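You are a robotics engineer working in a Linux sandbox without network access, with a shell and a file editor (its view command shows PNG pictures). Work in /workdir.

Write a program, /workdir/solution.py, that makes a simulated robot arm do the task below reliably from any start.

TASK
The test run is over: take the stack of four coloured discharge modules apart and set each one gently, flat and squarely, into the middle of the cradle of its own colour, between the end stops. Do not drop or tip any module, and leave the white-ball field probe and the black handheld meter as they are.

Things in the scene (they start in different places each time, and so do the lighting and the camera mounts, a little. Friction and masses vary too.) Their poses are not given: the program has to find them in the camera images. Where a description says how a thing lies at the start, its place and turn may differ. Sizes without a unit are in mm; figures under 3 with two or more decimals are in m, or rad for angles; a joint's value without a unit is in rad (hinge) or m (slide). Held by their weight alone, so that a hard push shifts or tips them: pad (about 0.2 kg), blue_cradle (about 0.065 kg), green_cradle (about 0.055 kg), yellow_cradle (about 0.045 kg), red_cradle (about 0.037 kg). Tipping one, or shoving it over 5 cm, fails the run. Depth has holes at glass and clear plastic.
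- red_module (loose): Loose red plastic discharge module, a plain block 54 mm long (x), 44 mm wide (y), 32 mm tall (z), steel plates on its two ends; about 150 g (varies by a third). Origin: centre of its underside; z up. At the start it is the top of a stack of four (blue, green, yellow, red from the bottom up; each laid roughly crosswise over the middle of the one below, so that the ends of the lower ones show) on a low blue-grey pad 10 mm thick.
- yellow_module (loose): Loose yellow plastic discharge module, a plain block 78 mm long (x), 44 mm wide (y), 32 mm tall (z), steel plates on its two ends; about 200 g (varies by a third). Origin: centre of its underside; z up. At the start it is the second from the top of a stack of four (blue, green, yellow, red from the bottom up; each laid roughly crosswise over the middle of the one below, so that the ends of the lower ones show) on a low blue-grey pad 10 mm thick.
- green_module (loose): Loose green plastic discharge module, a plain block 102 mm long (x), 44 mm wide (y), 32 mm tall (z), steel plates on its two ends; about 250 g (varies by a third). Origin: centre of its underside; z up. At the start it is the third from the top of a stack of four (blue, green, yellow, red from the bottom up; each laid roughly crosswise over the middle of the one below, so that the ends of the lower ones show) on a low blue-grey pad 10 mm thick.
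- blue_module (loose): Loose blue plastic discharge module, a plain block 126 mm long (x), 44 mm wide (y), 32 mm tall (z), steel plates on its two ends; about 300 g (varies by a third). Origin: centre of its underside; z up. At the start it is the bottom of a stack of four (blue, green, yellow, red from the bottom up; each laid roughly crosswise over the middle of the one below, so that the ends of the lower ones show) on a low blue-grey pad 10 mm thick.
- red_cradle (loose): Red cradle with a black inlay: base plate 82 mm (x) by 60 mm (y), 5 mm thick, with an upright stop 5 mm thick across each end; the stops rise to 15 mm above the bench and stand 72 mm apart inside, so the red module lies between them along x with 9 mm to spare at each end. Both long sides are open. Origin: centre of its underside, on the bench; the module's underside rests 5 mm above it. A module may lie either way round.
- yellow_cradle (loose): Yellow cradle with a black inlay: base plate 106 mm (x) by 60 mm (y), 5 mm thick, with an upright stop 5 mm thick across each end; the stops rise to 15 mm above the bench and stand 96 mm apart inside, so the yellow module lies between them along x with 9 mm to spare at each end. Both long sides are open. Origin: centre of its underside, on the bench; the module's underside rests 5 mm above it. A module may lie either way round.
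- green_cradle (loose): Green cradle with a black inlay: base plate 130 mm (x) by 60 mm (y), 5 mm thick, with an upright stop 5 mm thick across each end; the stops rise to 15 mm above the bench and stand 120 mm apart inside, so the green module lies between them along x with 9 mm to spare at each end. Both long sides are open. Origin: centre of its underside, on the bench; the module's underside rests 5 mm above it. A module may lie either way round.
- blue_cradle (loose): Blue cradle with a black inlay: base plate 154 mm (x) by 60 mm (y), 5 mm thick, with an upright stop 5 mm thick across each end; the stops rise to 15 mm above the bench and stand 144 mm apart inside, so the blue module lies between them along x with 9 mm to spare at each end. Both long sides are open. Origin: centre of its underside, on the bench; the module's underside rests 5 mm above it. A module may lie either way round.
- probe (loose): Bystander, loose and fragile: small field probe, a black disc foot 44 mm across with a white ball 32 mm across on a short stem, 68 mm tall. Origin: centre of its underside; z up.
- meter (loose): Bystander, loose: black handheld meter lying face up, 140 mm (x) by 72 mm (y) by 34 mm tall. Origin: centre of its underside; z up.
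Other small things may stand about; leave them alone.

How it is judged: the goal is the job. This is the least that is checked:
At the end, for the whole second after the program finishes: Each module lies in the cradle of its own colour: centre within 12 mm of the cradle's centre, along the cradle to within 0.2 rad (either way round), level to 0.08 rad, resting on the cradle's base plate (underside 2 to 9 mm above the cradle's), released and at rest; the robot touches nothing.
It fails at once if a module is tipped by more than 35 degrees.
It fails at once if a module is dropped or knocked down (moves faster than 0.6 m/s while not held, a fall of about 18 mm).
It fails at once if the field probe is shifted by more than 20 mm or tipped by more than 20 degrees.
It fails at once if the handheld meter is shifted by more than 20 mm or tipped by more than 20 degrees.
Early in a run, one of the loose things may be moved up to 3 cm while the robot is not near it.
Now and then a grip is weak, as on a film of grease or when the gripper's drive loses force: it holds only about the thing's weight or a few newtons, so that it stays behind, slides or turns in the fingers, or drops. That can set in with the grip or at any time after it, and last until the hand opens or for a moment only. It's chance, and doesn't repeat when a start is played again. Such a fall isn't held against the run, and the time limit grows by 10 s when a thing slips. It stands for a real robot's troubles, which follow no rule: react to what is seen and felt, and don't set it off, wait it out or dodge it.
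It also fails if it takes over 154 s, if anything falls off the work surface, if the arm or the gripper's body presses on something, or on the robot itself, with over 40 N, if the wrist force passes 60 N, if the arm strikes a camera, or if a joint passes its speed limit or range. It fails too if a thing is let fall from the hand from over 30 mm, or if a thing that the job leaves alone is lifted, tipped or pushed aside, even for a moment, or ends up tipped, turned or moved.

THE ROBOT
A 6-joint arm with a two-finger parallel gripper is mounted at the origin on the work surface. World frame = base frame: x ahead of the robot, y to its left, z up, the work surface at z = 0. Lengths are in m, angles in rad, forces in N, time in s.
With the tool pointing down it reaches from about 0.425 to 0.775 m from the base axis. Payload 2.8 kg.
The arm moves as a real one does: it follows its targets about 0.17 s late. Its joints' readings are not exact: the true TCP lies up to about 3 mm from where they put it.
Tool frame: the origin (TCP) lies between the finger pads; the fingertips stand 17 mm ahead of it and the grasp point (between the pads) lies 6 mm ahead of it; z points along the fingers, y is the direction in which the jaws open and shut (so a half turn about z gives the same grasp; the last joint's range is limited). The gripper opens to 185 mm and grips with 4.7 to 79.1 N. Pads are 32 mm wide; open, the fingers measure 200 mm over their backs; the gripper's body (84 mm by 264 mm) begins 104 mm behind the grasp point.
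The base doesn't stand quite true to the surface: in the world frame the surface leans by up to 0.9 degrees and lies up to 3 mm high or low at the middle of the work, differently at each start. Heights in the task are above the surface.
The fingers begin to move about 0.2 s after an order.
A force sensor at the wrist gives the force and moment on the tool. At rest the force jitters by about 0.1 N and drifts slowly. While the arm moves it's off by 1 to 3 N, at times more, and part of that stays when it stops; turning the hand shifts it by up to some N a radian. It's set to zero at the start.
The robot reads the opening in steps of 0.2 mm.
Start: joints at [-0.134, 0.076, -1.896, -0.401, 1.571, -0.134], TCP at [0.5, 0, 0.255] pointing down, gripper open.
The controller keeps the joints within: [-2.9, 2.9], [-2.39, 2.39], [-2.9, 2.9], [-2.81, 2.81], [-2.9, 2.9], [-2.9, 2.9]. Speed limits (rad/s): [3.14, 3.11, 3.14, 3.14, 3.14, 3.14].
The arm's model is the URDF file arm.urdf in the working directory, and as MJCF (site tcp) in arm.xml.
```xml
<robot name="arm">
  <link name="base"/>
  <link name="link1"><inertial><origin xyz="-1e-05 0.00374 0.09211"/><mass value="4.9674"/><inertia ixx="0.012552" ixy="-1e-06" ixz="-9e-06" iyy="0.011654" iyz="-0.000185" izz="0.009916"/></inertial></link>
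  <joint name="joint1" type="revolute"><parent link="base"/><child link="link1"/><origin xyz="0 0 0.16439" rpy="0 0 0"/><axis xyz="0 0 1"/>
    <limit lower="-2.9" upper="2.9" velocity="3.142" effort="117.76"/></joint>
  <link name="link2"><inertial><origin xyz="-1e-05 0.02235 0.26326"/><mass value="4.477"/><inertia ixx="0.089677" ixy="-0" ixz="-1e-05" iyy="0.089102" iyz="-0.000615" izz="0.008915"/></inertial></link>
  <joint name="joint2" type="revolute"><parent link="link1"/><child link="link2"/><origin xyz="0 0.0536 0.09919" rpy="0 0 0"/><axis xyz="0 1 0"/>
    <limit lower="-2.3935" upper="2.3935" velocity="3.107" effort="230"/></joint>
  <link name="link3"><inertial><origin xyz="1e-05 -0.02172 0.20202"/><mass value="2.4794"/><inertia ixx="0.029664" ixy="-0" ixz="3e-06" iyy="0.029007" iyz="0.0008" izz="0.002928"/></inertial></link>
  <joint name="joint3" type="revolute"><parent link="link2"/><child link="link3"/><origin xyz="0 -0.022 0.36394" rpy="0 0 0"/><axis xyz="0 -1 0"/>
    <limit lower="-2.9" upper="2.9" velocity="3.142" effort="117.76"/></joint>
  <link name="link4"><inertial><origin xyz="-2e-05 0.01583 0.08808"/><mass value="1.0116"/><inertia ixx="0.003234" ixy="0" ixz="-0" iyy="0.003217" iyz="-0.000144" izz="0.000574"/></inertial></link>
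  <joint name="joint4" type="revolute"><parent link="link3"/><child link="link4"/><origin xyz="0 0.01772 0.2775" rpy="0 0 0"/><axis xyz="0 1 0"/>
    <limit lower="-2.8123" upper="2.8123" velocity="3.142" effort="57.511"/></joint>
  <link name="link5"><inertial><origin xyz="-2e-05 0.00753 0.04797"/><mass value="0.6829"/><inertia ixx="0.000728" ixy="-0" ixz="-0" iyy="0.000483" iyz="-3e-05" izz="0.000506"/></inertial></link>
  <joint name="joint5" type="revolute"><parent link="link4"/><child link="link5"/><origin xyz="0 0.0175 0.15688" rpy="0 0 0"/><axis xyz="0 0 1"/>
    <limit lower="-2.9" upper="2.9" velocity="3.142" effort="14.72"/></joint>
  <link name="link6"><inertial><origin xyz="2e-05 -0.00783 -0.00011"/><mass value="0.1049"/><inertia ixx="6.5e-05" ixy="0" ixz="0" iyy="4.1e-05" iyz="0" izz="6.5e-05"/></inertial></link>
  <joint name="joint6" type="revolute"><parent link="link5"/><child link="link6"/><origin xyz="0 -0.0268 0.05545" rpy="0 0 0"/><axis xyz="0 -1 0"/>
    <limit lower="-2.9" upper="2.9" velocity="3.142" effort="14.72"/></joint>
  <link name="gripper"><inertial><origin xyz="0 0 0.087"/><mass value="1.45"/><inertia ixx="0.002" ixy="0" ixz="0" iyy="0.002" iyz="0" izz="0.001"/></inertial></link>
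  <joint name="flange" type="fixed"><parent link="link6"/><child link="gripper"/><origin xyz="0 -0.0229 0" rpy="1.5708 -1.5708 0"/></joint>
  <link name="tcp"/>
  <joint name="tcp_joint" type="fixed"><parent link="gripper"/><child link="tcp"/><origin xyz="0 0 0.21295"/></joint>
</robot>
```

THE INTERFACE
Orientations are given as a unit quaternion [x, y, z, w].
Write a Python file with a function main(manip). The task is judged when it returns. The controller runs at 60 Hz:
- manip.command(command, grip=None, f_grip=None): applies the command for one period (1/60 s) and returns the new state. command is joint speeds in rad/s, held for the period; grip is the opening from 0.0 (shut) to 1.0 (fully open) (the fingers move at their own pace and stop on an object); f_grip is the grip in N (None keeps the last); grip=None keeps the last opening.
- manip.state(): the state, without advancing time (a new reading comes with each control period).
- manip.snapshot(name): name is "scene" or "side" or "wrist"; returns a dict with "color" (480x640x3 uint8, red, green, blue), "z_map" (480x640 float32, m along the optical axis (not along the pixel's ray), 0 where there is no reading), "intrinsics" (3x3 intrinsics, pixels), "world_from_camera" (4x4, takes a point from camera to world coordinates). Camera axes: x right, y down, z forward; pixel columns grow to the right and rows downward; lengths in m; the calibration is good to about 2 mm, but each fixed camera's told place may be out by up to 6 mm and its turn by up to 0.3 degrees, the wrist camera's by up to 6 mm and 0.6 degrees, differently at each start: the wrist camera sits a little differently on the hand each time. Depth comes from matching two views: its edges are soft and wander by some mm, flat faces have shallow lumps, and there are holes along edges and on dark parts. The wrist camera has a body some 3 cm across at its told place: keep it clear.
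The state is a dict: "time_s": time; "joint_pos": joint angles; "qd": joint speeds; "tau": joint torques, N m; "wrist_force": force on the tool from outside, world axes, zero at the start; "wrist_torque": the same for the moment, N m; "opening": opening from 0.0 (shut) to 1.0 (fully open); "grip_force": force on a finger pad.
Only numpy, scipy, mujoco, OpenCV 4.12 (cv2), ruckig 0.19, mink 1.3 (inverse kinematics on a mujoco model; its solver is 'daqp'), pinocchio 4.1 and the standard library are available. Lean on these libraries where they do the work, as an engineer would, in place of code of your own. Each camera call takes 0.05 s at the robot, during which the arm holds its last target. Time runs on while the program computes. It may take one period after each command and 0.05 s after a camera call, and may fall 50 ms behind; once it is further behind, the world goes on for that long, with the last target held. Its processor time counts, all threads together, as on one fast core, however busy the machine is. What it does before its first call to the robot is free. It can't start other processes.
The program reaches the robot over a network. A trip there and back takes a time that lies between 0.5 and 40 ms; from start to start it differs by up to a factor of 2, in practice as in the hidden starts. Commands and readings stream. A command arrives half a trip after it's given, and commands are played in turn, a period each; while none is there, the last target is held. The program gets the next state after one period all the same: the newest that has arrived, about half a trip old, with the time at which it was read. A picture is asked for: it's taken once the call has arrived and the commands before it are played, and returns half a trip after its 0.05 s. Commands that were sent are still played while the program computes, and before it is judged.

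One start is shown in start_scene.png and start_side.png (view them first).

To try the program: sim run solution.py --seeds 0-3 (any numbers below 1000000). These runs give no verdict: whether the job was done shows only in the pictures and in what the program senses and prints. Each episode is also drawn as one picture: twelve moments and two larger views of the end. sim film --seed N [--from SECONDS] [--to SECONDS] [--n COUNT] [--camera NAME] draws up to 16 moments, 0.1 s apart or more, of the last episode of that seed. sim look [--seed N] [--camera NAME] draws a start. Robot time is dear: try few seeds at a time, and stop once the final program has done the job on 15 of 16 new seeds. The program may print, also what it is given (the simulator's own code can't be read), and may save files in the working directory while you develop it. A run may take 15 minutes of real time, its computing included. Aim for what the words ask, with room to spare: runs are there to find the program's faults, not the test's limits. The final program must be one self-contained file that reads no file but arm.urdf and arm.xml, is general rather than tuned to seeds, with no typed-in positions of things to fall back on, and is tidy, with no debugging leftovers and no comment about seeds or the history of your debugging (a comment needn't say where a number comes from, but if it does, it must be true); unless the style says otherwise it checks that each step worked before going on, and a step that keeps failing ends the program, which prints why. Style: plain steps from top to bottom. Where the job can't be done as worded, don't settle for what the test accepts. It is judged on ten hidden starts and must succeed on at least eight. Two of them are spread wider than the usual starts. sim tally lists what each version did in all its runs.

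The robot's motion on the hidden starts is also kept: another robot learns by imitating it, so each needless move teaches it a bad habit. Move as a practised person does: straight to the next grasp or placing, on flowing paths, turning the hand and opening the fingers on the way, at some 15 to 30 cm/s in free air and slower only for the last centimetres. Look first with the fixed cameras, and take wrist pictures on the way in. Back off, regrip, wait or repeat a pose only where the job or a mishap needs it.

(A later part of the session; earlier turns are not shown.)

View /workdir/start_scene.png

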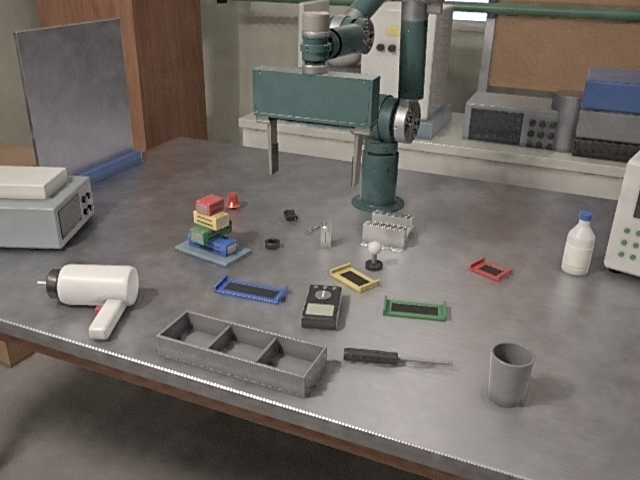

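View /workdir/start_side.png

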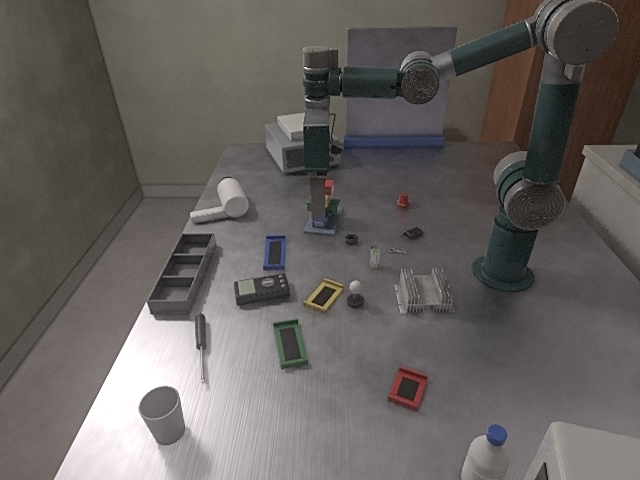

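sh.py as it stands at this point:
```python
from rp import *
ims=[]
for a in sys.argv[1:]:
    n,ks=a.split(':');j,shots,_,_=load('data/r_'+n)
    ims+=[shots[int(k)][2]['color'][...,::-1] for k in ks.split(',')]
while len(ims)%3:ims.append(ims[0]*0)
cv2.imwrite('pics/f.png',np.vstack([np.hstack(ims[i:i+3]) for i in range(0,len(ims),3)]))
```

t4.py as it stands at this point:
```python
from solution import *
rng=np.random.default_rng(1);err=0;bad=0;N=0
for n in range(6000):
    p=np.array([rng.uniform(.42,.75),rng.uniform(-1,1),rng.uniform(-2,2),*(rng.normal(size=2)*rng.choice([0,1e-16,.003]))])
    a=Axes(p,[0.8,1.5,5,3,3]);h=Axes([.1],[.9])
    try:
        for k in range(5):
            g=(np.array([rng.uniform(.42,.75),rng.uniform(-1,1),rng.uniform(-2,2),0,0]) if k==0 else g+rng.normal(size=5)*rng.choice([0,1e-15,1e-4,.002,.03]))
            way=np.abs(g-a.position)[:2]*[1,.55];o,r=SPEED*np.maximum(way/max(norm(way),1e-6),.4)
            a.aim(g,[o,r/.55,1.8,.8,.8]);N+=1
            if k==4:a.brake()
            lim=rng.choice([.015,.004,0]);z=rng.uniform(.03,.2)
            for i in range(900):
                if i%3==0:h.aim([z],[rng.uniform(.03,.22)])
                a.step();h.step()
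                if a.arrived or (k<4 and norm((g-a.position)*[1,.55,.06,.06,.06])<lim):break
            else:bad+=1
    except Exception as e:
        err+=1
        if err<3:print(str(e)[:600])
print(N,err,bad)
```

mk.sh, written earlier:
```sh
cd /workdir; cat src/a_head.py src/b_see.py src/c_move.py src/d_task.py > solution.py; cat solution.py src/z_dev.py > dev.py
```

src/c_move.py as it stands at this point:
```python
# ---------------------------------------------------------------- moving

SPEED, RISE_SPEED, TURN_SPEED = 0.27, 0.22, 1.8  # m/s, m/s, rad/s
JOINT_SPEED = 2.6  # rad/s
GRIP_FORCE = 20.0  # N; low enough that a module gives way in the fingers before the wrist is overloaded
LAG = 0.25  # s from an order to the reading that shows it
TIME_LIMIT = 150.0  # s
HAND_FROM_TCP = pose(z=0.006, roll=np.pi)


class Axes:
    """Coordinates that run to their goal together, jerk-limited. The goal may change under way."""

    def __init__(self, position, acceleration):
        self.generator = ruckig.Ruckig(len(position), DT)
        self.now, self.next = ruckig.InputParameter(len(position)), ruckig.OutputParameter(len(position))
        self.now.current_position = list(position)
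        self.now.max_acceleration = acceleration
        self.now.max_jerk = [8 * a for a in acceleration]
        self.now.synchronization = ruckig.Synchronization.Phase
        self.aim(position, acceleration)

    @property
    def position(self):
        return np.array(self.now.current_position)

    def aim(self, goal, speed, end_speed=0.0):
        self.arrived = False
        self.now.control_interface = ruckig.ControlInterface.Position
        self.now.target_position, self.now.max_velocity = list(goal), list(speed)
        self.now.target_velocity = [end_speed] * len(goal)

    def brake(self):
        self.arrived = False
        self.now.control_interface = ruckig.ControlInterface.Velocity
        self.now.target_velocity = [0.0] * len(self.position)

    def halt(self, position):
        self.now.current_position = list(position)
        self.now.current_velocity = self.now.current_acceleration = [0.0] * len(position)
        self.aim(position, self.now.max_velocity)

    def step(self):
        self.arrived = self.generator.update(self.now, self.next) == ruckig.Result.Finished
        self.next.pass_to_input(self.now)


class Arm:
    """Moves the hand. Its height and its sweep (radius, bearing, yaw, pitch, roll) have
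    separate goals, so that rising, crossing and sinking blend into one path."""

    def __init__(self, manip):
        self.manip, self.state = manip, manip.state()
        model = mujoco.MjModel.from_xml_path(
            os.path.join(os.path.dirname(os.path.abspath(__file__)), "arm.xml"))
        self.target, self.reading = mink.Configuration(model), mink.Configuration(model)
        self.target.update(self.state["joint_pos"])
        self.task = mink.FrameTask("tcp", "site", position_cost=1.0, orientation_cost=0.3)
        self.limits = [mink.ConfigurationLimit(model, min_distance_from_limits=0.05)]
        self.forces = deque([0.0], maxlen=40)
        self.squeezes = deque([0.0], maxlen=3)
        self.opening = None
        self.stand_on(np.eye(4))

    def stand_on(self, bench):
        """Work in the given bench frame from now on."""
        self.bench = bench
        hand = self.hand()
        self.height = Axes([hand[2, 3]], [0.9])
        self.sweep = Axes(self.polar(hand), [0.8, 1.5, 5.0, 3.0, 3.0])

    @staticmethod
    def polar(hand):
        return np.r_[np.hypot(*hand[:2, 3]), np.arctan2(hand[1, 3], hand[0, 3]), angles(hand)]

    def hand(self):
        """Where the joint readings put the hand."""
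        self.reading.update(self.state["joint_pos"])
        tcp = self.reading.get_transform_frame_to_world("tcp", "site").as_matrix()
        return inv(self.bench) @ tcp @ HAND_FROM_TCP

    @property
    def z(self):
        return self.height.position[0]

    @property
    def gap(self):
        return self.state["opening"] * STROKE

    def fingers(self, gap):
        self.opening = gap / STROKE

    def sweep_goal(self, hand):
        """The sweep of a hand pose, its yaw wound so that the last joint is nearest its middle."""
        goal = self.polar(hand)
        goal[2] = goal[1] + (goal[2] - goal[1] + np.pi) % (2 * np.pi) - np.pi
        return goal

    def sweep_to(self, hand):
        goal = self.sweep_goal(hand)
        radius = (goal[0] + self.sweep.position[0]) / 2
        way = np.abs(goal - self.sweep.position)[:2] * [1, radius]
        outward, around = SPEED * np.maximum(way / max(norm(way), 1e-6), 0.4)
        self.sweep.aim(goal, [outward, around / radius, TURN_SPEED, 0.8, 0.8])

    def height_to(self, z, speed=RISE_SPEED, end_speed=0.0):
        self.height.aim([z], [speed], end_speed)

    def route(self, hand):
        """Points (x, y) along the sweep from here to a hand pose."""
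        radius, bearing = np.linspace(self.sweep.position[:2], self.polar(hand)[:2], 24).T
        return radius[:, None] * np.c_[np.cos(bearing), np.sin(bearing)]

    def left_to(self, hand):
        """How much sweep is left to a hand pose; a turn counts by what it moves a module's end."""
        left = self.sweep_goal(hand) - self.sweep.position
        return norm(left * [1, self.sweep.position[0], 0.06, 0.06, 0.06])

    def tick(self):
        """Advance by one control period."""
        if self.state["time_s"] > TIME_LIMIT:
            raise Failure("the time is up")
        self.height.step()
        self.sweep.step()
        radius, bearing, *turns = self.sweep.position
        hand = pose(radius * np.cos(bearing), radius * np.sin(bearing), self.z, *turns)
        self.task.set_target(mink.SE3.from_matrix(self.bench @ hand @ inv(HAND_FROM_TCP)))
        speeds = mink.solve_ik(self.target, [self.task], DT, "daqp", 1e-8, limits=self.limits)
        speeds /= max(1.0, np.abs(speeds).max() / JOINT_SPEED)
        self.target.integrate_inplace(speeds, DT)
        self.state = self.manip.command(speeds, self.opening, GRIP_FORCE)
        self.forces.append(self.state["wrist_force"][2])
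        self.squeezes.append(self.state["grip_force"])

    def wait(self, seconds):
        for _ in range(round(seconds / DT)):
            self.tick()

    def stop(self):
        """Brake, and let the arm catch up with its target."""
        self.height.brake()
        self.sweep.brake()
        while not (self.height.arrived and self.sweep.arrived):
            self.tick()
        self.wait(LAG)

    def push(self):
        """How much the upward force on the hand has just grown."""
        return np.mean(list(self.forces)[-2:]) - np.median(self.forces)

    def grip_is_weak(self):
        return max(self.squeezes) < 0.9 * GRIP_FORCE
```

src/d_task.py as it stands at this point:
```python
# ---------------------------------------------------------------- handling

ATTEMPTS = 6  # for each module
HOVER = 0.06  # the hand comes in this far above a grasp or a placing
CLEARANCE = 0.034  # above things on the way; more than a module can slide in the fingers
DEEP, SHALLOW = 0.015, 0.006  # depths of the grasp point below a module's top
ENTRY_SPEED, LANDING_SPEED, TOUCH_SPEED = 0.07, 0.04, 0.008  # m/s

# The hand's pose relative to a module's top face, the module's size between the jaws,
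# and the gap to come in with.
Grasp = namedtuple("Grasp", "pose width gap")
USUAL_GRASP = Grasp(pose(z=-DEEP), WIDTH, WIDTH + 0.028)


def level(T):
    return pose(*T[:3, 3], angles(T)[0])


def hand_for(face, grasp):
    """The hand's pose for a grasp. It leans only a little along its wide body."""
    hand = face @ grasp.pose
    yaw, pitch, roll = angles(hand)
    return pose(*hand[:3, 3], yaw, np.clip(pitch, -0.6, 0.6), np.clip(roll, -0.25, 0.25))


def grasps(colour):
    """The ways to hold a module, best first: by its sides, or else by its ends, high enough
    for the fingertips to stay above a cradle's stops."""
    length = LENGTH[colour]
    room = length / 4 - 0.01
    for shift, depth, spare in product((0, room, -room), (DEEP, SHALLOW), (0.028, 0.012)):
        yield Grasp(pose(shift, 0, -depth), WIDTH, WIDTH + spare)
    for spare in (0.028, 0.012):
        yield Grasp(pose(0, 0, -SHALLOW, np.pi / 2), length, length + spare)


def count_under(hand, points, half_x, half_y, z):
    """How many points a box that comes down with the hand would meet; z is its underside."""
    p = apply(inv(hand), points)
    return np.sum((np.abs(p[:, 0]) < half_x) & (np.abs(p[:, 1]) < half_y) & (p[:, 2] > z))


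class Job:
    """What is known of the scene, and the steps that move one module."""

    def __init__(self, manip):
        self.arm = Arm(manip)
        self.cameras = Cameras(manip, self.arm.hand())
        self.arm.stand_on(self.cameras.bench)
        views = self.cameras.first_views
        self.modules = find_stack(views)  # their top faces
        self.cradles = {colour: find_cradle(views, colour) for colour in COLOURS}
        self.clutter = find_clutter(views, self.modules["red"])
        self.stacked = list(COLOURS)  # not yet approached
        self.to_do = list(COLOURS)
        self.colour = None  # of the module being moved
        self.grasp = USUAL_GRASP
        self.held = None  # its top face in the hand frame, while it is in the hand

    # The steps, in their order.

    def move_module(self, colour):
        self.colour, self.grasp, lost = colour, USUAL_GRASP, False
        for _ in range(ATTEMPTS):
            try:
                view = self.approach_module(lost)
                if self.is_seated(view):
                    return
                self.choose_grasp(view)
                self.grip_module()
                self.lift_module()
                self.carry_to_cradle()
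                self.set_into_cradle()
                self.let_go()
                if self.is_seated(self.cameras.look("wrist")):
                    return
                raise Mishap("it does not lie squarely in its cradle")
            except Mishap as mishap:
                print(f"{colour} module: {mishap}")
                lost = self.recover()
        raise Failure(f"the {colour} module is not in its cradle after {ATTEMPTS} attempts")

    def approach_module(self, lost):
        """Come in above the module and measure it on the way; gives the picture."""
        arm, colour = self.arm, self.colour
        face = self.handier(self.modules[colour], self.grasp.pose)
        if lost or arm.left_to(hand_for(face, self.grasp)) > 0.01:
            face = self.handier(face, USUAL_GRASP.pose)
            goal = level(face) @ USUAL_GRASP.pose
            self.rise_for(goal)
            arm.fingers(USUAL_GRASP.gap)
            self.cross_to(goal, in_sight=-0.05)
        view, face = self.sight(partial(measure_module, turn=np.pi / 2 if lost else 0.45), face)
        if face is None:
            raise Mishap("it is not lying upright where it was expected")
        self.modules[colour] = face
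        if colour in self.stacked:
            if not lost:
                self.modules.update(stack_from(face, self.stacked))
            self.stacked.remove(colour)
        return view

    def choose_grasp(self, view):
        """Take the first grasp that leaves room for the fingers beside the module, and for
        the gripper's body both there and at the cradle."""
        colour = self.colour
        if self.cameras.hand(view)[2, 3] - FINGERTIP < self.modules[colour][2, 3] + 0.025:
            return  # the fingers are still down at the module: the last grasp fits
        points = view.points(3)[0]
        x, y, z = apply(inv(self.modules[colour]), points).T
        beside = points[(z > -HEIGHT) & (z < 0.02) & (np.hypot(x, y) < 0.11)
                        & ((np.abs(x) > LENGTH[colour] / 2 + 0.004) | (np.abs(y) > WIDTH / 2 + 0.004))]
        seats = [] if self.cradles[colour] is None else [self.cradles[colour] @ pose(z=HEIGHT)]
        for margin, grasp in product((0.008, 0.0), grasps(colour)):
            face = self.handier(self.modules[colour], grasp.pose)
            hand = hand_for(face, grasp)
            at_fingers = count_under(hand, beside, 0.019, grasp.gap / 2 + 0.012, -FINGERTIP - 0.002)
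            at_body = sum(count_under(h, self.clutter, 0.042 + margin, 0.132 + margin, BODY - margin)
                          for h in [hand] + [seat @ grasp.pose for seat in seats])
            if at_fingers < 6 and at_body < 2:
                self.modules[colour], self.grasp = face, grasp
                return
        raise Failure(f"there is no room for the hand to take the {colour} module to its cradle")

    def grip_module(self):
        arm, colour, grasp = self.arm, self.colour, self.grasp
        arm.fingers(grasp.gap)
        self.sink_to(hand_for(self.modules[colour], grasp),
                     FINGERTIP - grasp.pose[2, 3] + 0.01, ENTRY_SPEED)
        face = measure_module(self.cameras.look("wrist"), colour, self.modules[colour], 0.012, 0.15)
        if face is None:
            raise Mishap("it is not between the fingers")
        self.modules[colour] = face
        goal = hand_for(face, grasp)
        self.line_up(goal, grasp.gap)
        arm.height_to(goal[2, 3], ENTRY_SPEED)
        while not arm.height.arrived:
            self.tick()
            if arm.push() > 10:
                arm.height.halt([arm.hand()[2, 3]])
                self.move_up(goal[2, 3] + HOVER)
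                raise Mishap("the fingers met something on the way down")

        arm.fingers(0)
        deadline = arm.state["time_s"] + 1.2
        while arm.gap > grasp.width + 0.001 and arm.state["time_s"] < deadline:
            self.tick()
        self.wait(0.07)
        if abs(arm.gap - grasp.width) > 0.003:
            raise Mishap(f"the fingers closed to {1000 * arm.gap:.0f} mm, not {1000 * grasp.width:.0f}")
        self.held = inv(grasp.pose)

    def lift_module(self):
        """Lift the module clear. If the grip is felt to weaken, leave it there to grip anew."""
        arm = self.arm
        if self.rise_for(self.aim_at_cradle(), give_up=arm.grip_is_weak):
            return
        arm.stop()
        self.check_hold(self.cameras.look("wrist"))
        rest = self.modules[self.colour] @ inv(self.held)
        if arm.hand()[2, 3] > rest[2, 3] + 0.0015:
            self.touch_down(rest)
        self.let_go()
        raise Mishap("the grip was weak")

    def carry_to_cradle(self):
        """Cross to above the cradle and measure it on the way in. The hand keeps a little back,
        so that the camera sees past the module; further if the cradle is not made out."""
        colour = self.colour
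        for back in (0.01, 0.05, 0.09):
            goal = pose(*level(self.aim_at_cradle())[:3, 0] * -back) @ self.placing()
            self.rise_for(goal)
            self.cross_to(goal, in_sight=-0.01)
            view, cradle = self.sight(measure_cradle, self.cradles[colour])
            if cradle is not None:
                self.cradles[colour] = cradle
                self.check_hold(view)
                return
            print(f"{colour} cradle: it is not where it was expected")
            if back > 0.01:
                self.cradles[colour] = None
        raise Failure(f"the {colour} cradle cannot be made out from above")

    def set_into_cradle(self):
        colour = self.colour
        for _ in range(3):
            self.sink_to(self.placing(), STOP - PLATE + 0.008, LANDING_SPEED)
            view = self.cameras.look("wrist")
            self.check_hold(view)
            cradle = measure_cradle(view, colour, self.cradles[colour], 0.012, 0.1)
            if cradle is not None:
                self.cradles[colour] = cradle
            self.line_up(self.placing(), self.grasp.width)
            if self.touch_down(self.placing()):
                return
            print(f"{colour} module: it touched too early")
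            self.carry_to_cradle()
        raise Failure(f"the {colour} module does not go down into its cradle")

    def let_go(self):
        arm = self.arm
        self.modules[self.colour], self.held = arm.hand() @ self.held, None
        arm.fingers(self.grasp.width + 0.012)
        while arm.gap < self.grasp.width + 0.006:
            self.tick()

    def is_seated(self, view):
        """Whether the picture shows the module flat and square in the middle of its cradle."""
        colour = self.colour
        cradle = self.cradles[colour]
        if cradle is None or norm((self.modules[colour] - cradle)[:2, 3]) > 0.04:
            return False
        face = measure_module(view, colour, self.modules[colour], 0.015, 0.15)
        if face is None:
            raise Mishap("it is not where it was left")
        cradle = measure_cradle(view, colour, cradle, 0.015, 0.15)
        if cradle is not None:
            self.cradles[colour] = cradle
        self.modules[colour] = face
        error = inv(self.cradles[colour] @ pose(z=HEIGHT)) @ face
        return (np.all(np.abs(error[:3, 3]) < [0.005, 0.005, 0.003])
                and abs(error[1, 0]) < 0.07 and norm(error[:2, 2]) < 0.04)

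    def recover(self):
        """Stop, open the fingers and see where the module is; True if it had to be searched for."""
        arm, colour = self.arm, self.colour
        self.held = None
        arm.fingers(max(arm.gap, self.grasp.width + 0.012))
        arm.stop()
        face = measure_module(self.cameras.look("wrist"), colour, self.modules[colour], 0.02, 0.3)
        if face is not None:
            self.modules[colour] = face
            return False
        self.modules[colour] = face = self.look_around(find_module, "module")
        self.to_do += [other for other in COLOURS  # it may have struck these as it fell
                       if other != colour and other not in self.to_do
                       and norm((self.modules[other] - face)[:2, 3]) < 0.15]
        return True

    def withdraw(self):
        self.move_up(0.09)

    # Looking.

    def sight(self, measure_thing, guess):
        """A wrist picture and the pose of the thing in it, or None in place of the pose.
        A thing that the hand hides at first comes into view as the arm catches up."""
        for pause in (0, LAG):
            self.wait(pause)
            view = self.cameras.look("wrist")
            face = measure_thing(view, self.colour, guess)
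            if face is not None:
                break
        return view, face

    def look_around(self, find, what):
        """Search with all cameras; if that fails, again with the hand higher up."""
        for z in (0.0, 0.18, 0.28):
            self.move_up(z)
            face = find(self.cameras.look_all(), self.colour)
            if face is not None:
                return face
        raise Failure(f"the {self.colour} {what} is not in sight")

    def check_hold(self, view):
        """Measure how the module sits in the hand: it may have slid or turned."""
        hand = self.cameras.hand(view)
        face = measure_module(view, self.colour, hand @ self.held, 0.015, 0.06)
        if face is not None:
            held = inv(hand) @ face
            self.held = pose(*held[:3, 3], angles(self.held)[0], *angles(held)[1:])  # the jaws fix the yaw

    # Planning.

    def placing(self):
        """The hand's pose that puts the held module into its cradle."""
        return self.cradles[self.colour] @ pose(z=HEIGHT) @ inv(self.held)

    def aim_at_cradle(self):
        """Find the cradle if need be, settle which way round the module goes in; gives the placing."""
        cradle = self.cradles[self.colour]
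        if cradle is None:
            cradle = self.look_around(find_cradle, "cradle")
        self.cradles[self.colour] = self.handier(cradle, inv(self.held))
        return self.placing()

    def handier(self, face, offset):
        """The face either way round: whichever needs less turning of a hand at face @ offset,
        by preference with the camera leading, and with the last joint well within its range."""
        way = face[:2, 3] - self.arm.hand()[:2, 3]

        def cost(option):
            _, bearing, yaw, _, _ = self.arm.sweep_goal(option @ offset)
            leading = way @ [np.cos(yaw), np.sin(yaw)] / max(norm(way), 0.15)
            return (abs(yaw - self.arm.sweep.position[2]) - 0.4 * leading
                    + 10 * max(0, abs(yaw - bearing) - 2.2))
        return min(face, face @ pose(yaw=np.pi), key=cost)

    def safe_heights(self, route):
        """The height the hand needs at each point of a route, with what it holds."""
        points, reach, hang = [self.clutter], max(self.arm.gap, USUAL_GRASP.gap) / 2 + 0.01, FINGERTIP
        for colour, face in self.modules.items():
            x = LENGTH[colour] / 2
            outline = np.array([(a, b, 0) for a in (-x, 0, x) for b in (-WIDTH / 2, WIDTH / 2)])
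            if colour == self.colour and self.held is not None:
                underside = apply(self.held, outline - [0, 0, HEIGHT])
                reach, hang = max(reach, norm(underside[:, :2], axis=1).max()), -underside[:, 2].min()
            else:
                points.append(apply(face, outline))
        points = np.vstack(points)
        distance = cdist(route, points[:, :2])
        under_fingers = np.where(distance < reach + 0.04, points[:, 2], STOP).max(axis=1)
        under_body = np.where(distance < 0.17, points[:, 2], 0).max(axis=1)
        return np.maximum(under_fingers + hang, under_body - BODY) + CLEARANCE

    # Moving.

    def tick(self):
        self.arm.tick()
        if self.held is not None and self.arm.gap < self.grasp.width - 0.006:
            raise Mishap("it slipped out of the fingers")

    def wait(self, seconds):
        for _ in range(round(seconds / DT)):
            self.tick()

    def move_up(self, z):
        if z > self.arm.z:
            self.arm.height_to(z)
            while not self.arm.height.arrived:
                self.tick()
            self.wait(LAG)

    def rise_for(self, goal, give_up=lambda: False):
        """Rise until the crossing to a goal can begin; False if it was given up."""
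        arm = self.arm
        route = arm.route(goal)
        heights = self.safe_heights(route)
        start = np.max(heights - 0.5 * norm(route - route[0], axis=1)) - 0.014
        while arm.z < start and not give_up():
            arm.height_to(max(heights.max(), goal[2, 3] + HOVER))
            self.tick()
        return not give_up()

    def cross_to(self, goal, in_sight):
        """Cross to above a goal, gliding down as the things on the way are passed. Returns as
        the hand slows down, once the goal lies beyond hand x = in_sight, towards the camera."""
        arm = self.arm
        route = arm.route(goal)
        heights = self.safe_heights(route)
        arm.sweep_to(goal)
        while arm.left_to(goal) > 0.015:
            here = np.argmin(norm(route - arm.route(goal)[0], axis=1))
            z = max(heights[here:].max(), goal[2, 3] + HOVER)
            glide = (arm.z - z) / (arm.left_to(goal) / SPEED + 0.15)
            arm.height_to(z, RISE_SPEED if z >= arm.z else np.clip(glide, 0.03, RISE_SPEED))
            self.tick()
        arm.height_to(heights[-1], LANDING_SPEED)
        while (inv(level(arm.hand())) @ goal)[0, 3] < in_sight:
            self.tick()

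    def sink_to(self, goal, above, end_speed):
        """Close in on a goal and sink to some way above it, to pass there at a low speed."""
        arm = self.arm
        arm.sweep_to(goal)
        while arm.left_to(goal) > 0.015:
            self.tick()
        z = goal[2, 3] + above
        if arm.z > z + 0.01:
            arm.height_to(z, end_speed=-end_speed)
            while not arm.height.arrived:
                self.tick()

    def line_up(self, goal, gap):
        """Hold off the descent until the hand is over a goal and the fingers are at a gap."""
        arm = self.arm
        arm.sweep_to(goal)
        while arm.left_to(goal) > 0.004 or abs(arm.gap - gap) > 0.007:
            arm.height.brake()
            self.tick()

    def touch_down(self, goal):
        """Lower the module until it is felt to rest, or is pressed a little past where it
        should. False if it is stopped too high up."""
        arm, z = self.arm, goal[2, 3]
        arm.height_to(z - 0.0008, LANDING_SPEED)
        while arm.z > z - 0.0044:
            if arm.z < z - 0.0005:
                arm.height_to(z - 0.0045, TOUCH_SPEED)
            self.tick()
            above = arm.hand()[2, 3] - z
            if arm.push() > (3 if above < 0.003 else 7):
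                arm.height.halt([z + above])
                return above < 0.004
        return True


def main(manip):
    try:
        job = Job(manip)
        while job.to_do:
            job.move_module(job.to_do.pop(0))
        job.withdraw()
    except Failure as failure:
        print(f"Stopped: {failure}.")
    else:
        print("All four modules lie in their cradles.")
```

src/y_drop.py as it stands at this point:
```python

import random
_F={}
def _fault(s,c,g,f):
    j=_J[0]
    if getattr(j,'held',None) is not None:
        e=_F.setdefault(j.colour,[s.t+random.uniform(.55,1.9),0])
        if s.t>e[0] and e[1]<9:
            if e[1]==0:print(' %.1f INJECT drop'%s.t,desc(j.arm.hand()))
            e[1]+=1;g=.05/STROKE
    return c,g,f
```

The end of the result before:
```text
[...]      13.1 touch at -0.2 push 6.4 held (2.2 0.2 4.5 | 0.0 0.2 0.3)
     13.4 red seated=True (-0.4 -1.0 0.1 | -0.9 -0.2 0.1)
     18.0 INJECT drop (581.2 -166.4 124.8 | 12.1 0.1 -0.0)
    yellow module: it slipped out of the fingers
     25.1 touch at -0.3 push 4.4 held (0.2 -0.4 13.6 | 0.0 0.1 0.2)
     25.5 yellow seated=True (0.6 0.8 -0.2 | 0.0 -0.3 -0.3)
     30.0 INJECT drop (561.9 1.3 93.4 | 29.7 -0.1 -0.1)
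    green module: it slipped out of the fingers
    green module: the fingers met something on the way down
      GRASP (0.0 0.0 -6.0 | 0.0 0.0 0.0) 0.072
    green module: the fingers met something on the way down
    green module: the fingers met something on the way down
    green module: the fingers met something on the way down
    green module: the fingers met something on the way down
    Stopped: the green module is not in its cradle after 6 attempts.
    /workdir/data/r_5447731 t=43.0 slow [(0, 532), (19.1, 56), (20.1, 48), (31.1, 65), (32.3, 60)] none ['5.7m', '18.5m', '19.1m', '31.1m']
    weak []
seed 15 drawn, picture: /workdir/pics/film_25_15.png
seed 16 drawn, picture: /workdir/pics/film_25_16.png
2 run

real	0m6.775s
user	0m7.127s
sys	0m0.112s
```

```bash
cd /workdir; grep green data/r_5447731.txt; head -8 data/r_5414531.txt; K=$(grep green data/r_5447731.txt | awk '{print $2}' | tr -d '#' | sed -n 4,6p | paste -sd,); python sh.py 5414531:5,9,10 5447731:$K; python plot.py data/r_5447731.pk 30 43
```

View /workdir/pics/f.png

View /workdir/pics/plot.png

```text
 27.1 #27 module green (500.5 -100.2 73.5 | -1.5 -0.1 0.0) d=(-5.9 8.0 -0.1 | 6.1 -0.4 -0.2)
 27.6 #28 module green (501.8 -100.8 73.5 | -2.3 -0.1 -0.0) d=(1.3 -0.5 0.0 | -0.8 0.0 -0.1)
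 31.1 #29 module green None d=None
 32.3 #33 module green (605.1 85.0 31.0 | 53.1 0.0 0.2) d=(-14.0 2.0 -2.3 | 3.2 0.0 0.2)
 32.9 #34 module green (605.9 85.4 31.1 | 53.4 0.1 -0.0) d=(0.8 -0.5 0.1 | 0.3 0.1 -0.2)
 34.4 #35 module green (605.9 85.5 31.1 | 53.2 -0.0 0.0) d=(-0.0 0.1 0.0 | -0.2 -0.1 0.1)
 34.4 #36 module green (605.9 85.6 31.1 | 52.9 -0.0 0.5) d=(0.1 0.0 0.0 | -0.2 -0.0 0.4)
 35.0 #37 module green (605.9 85.4 31.1 | 53.0 -0.0 0.1) d=(-0.1 -0.1 -0.0 | 0.1 -0.0 -0.3)
 36.6 #38 module green (605.7 85.5 31.1 | 52.8 -0.0 0.1) d=(-0.1 0.2 0.1 | -0.2 -0.0 0.0)
 36.6 #39 module green (605.8 85.5 31.1 | 53.0 -0.0 0.1) d=(0.1 -0.1 0.0 | 0.2 0.0 -0.0)
 37.2 #40 module green (605.9 85.5 31.0 | 53.2 -0.1 0.3) d=(0.0 -0.1 -0.1 | 0.1 -0.0 0.3)
 38.7 #41 module green (605.9 85.6 31.0 | 53.1 0.1 0.1) d=(0.1 0.1 -0.0 | -0.1 0.2 -0.2)
 38.7 #42 module green (606.0 85.6 31.1 | 53.1 -0.0 0.2) d=(0.0 -0.0 0.1 | 0.0 -0.1 0.1)
 39.3 #43 module green (606.0 85.5 31.0 | 53.3 0.0 0.2) d=(-0.0 -0.1 -0.1 | 0.2 0.0 -0.1)
 40.9 #44 module green (605.8 85.6 31.1 | 52.7 -0.1 0.1) d=(-0.0 0.2 0.1 | -0.6 -0.1 -0.0)
 40.9 #45 module green (605.8 85.6 31.1 | 52.6 -0.0 0.3) d=(0.0 -0.0 -0.1 | -0.1 0.1 0.2)
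 41.4 #46 module green (605.9 85.5 31.0 | 52.9 -0.0 0.2) d=(-0.1 -0.2 -0.0 | 0.3 -0.0 -0.1)
 43.0 #47 module green (605.8 85.6 31.1 | 52.6 -0.0 0.4) d=(0.1 0.2 0.0 | -0.3 0.0 0.2)
  1.2 #3 module red (441.3 51.7 138.0 | -9.3 -0.1 -0.3) d=(-1.1 1.1 -0.0 | -1.1 -0.1 -0.3)
  1.7 #4 module red (442.0 50.5 137.8 | -9.4 0.2 -0.0) d=(0.9 -1.1 -0.2 | -0.1 0.4 0.3)
  5.2 #5 module red None d=None
  6.6 #9 module red None d=None
  7.0 #10 module red None d=None
  7.3 #11 module red None d=None
  7.3 #15 module red None d=None
  8.0 #16 module red None d=None
```

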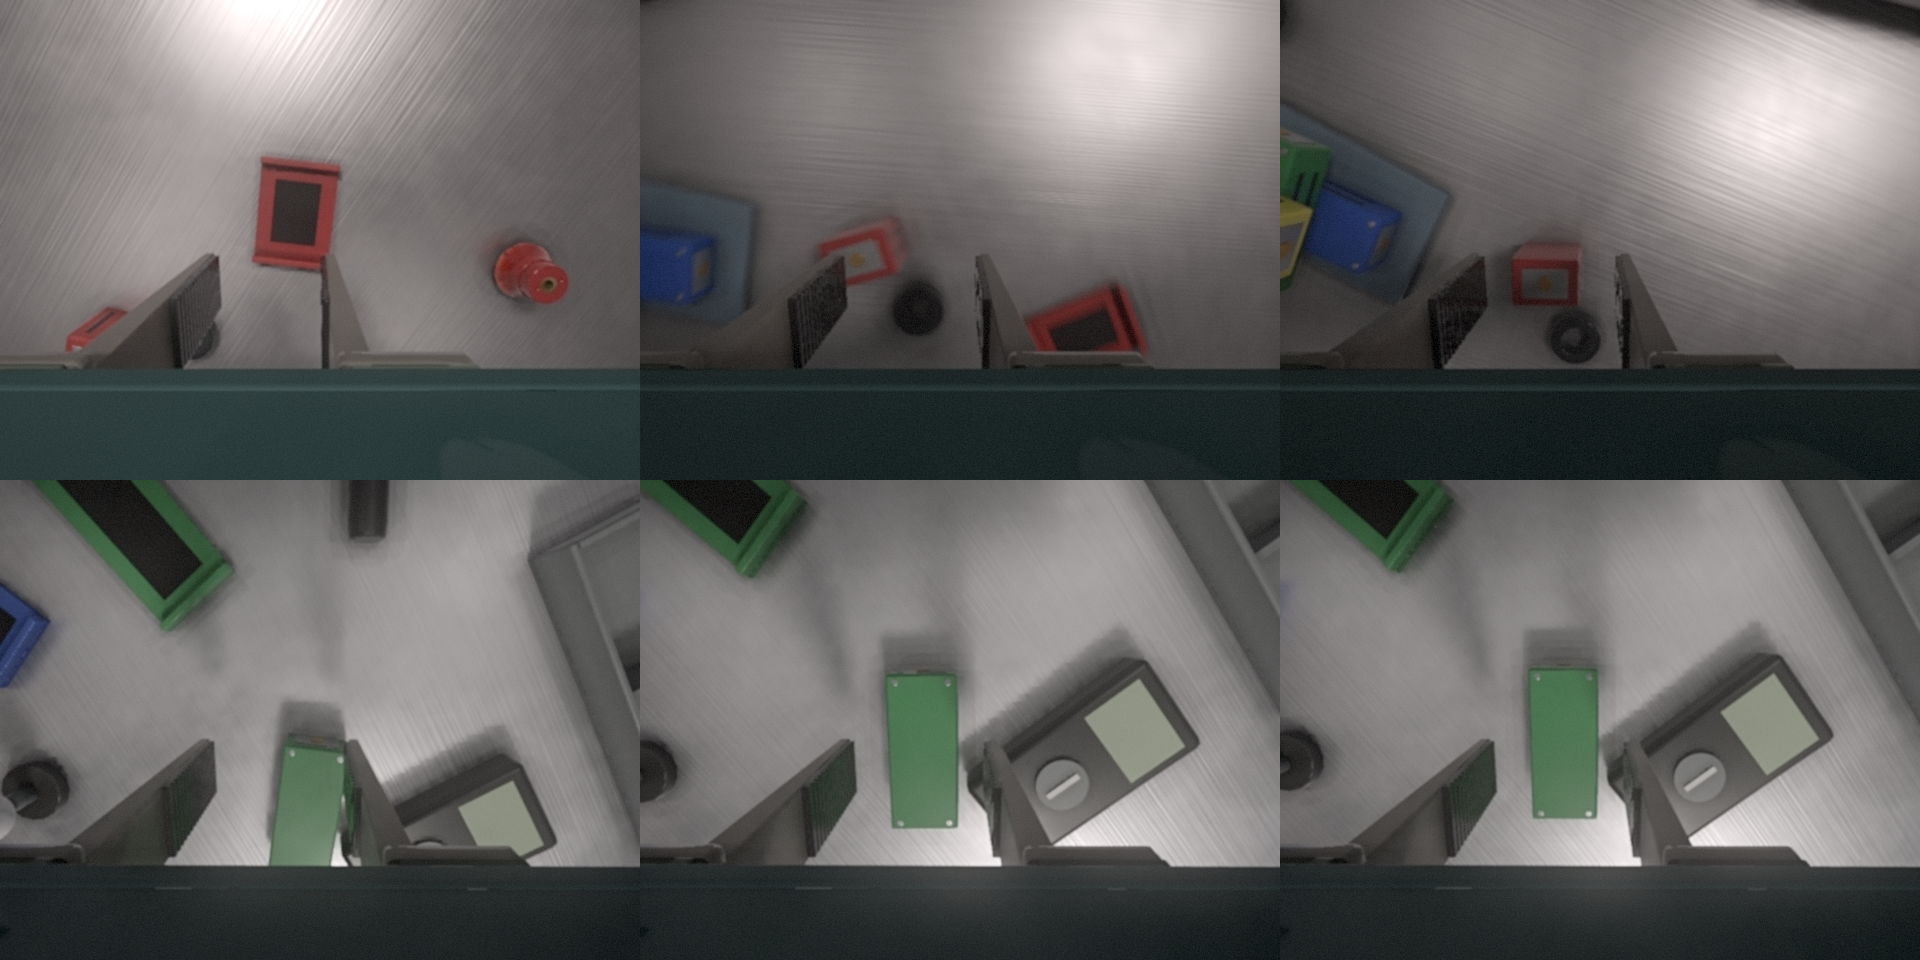

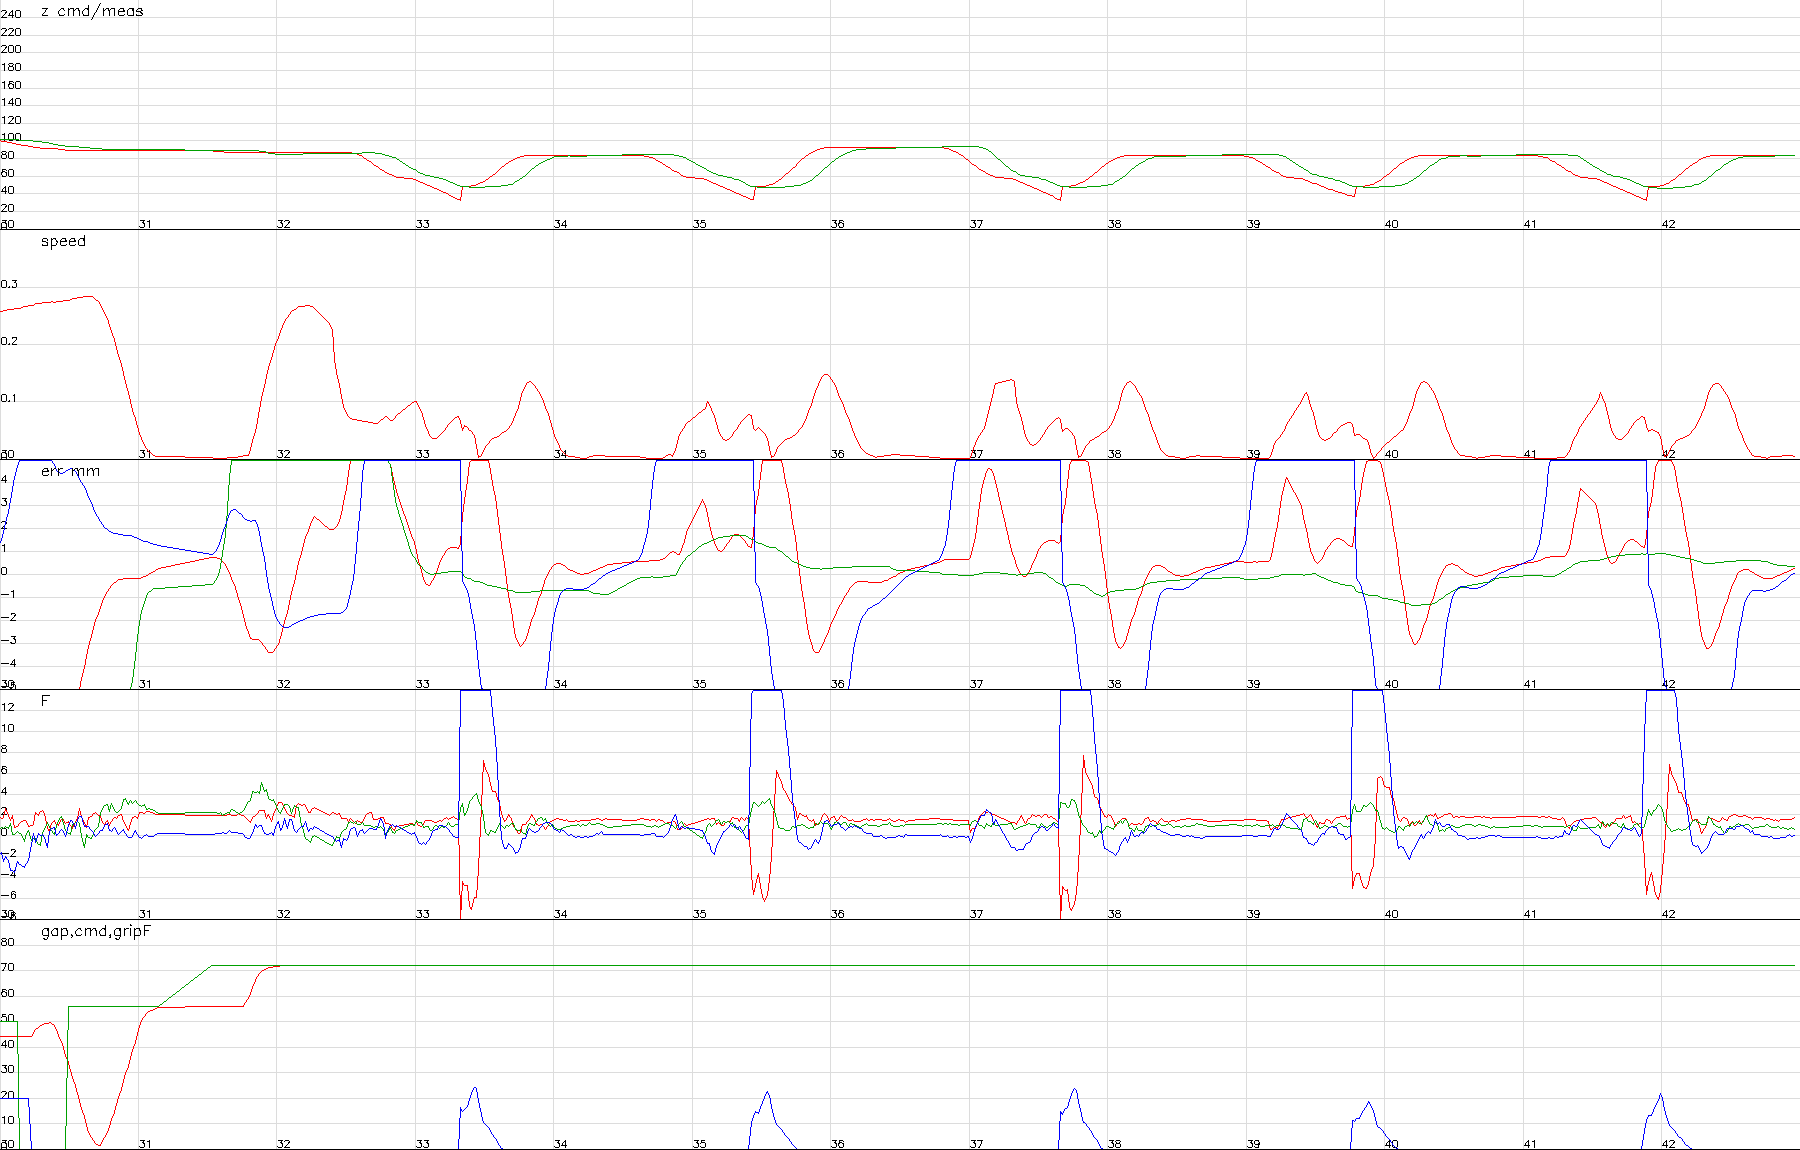

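```bash
cd /workdir; python - <<'E'
def rep(a,b):
    global s
    assert a in s,a
    s=s.replace(a,b)
s=open('src/c_move.py').read()
rep("list(goal), list(speed)","list(np.round(goal, 6)), list(speed)")
rep('''        self.next.pass_to_input(self.now)
''','''        self.next.pass_to_input(self.now)
        if self.arrived and not any(self.now.target_velocity):
            self.rest_at(self.position)  # Ruckig cannot plan a move that is mere rounding error
''')
rep('''    def halt(self, position):
        self.now.current_position = list(position)
        self.now.current_velocity = self.now.current_acceleration = [0.0] * len(position)
''','''    def rest_at(self, position):
        self.now.current_position = list(np.round(position, 6))
        self.now.current_velocity = self.now.current_acceleration = [0.0] * len(position)

    def halt(self, position):
        self.rest_at(position)
''')
rep("self.now.current_position = list(position)\n        self.now.max_acc","self.rest_at(position)\n        self.now.max_acc")
open('src/c_move.py','w').write(s)
s=open('src/d_task.py').read()
rep('''        """Come in above the module and measure it on the way; gives the picture."""''','''        """Come in above the module and measure it on the way; gives the picture. A module that
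        was lost is viewed from right above with the fingers wide, to see what lies beside it."""''')
rep('''            arm.fingers(USUAL_GRASP.gap)
            self.cross_to(goal, in_sight=-0.05)
''','''            arm.fingers(STROKE if lost else USUAL_GRASP.gap)
            self.cross_to(goal, in_sight=-0.05)
            if lost:
                self.line_up(goal, STROKE)
                self.wait(LAG)
''')
rep('''            self.rise_for(goal)
            arm.fingers(STROKE if lost else USUAL_GRASP.gap)
''','''            self.rise_for(goal)
            arm.fingers(STROKE if lost else USUAL_GRASP.gap)
''')
rep('''        arm.fingers(grasp.gap)
        self.sink_to(''','''        arm.fingers(grasp.gap)
        while arm.gap > grasp.gap + 0.03:
            self.tick()
        self.sink_to(''')
rep('''raise Mishap("the fingers met something on the way down")''','''raise Failure(f"the fingers met something beside the {colour} module")''')
rep('''points, reach, hang = [self.clutter], max(self.arm.gap, USUAL_GRASP.gap) / 2 + 0.01, FINGERTIP''','''gap = max(self.arm.gap, self.arm.ordered_gap, USUAL_GRASP.gap)
        points, reach, hang = [self.clutter], gap / 2 + 0.01, FINGERTIP''')
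rep("at_fingers < 6","at_fingers < 4")
rep('''        if lost or arm.left_to(hand_for(face, self.grasp)) > 0.01:
''','''        if lost or arm.left_to(hand_for(face, self.grasp)) > 0.01:
''')
rep('''            self.rise_for(goal)
            arm.fingers(STROKE if lost else USUAL_GRASP.gap)
''','''            if lost:
                self.move_up(self.safe_heights(arm.route(goal), STROKE)[0])
                arm.fingers(STROKE)
            self.rise_for(goal)
            if not lost:
                arm.fingers(USUAL_GRASP.gap)
''')
# simpler: rise and cross take the gap that the fingers are to have
rep('''            if lost:
                self.move_up(self.safe_heights(arm.route(goal), STROKE)[0])
                arm.fingers(STROKE)
            self.rise_for(goal)
            if not lost:
                arm.fingers(USUAL_GRASP.gap)
            self.cross_to(goal, in_sight=-0.05)
''','''            gap = STROKE if lost else USUAL_GRASP.gap
            self.rise_for(goal, gap)
            arm.fingers(gap)
            self.cross_to(goal, gap, in_sight=-0.05)
''')
rep("self.line_up(goal, STROKE)","self.line_up(goal, gap)")
rep('''gap = max(self.arm.gap, self.arm.ordered_gap, USUAL_GRASP.gap)
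        points, reach, hang = [self.clutter], gap / 2 + 0.01, FINGERTIP''','''points, reach, hang = [self.clutter], max(gap, self.arm.gap) / 2 + 0.01, FINGERTIP''')
rep('''    def safe_heights(self, route):
        """The height the hand needs at each point of a route, with what it holds."""''','''    def safe_heights(self, route, gap):
        """The height the hand needs at each point of a route, with its gap and what it holds."""''')
s=s.replace("self.safe_heights(route)","self.safe_heights(route, gap)")
rep("def rise_for(self, goal, give_up","def rise_for(self, goal, gap, give_up")
rep("def cross_to(self, goal, in_sight","def cross_to(self, goal, gap, in_sight")
rep("self.rise_for(self.aim_at_cradle(), give_up","self.rise_for(self.aim_at_cradle(), self.grasp.width, give_up")
rep('''            self.rise_for(goal)
            self.cross_to(goal, in_sight=-0.01)''','''            self.rise_for(goal, self.grasp.width)
            self.cross_to(goal, self.grasp.width, in_sight=-0.01)''')
rep('''        if face is None:
            raise Mishap("it is not lying upright where it was expected")
''','''        if face is None:
            raise Mishap("it is not lying flat where it was expected")
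''')
open('src/d_task.py','w').write(s)
E
sh mk.sh; python t4.py; cat dev.py src/y_drop.py | sed 's/random.uniform(.55,1.9)/{"red":1.5,"yellow":1.0,"green":1.2,"blue":1.0}[j.colour]/' > dev_drop.py; rm data/r_5[0-3]*.s*; sim run dev_drop.py --seeds 16-17
```

```text

[ruckig] error in step 2 in dof: 2 for t sync: 0.096470 input: 
inp.control_interface = ControlInterface.Velocity
inp.synchronization = Synchronization.Phase
inp.current_position = [0.448576056177463, 0.8268384332896019, -1.726199777632005, 0, 0]
inp.current_velocity = [0.005664730232726782, 0.05583831229142447, -0.1861277076380818, 0, 0]
inp.current_acceleration = [0, -1.157635303104669, 3.858784343682232, 0, 0]
inp.target_position = [0.448954, 0.828634, -1.732185, -0, 0]
inp.target_velocity = [0, 0, 0, 0, 0]
inp.target_acceleration = [0, 0, 0, 0, 0]
inp.max_velocity = [0.108, 0.458567663753
30000 1 0
seed 16: ran (59.36 s, 0.5 s of it while the program computed)
  peaks (forces smoothed over 0.04 s; joint_speed as a share of its limit): {'wrist_N': 27.16, 'joint_speed': 0.56}
  printed:
    stack (506.3 -108.4 138.0 | 174.4 0.0 0.0) missing [] radii [0.43, 0.7, 0.68, 0.58]
     4.6 INJECT drop (392.0 -212.7 146.3 | -89.0 -0.1 0.4)
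    red module: it slipped out of the fingers
    red module: it is not lying flat where it was expected
     10.6 red seated=False (3.5 23.6 0.1 | 2.3 -0.2 -0.2)
     15.7 touch at -0.2 push 3.2 held (0.7 0.1 13.6 | 0.0 0.2 -0.1)
     16.0 red seated=True (-0.3 1.0 0.0 | 0.7 -0.3 -0.2)
     20.2 INJECT drop (568.2 -153.6 125.1 | -81.8 -0.3 -0.1)
    yellow module: it slipped out of the fingers
     23.5 yellow seated=False (2.8 17.9 -0.1 | -35.5 -0.4 0.1)
     28.9 touch at -0.2 push 3.8 held (0.2 -0.3 13.6 | 0.0 0.0 -0.2)
     29.3 yellow seated=True (0.9 0.8 -0.2 | -0.1 -0.3 -0.2)
     33.7 INJECT drop (567.3 3.5 92.9 | -32.4 -0.0 0.1)
    green module: it slipped out of the fingers
     41.9 touch at -0.1 push 3.2 held (-1.5 -0.4 13.7 | 0.0 0.2 -0.1)
     42.3 green seated=True (0.7 1.3 -0.3 | -0.8 -0.3 -0.1)
     47.3 INJECT drop (519.2 -64.5 118.0 | -100.6 -0.3 -0.2)
    blue module: it slipped out of the fingers
     56.4 touch at -0.4 push 3.3 held (-0.6 -0.4 13.7 | 0.0 -0.1 -0.3)
     56.7 blue seated=True (0.4 1.4 -0.4 | 0.1 -0.2 -0.1)
    All four modules lie in their cradles.
    /workdir/data/r_5568383 t=57.7 slow [(0, 455), (5.7, 68), (10.6, 61), (21.4, 91), (23.5, 64), (34.9, 60), (36.4, 56), (48.5, 83), (50.0, 76), (54.6, 47)] none ['5.7m', '8.1m', '8.4m', '8.8m', '21.4m', '34.9m', '48.5m']
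    weak []
seed 17: stopped at 5.21 s: the force at the wrist passed 60 N (5.21 s, 0.44 s of it while the program computed)
  peaks (forces smoothed over 0.04 s; joint_speed as a share of its limit): {'wrist_N': 60.98, 'joint_speed': 0.43}
  printed:
    stack (513.8 -137.0 138.0 | 150.7 0.0 0.0) missing [] radii [0.59, 0.57, 0.59, 0.72]
     4.6 INJECT drop (488.6 -320.1 135.0 | -102.5 0.1 -0.2)
    /workdir/data/r_5511549 t=5.1 slow [(0, 456)] none []
    weak []
seed 16 drawn, picture: /workdir/pics/film_27_16.png
seed 17 drawn, picture: /workdir/pics/film_27_17.png
2 run
```

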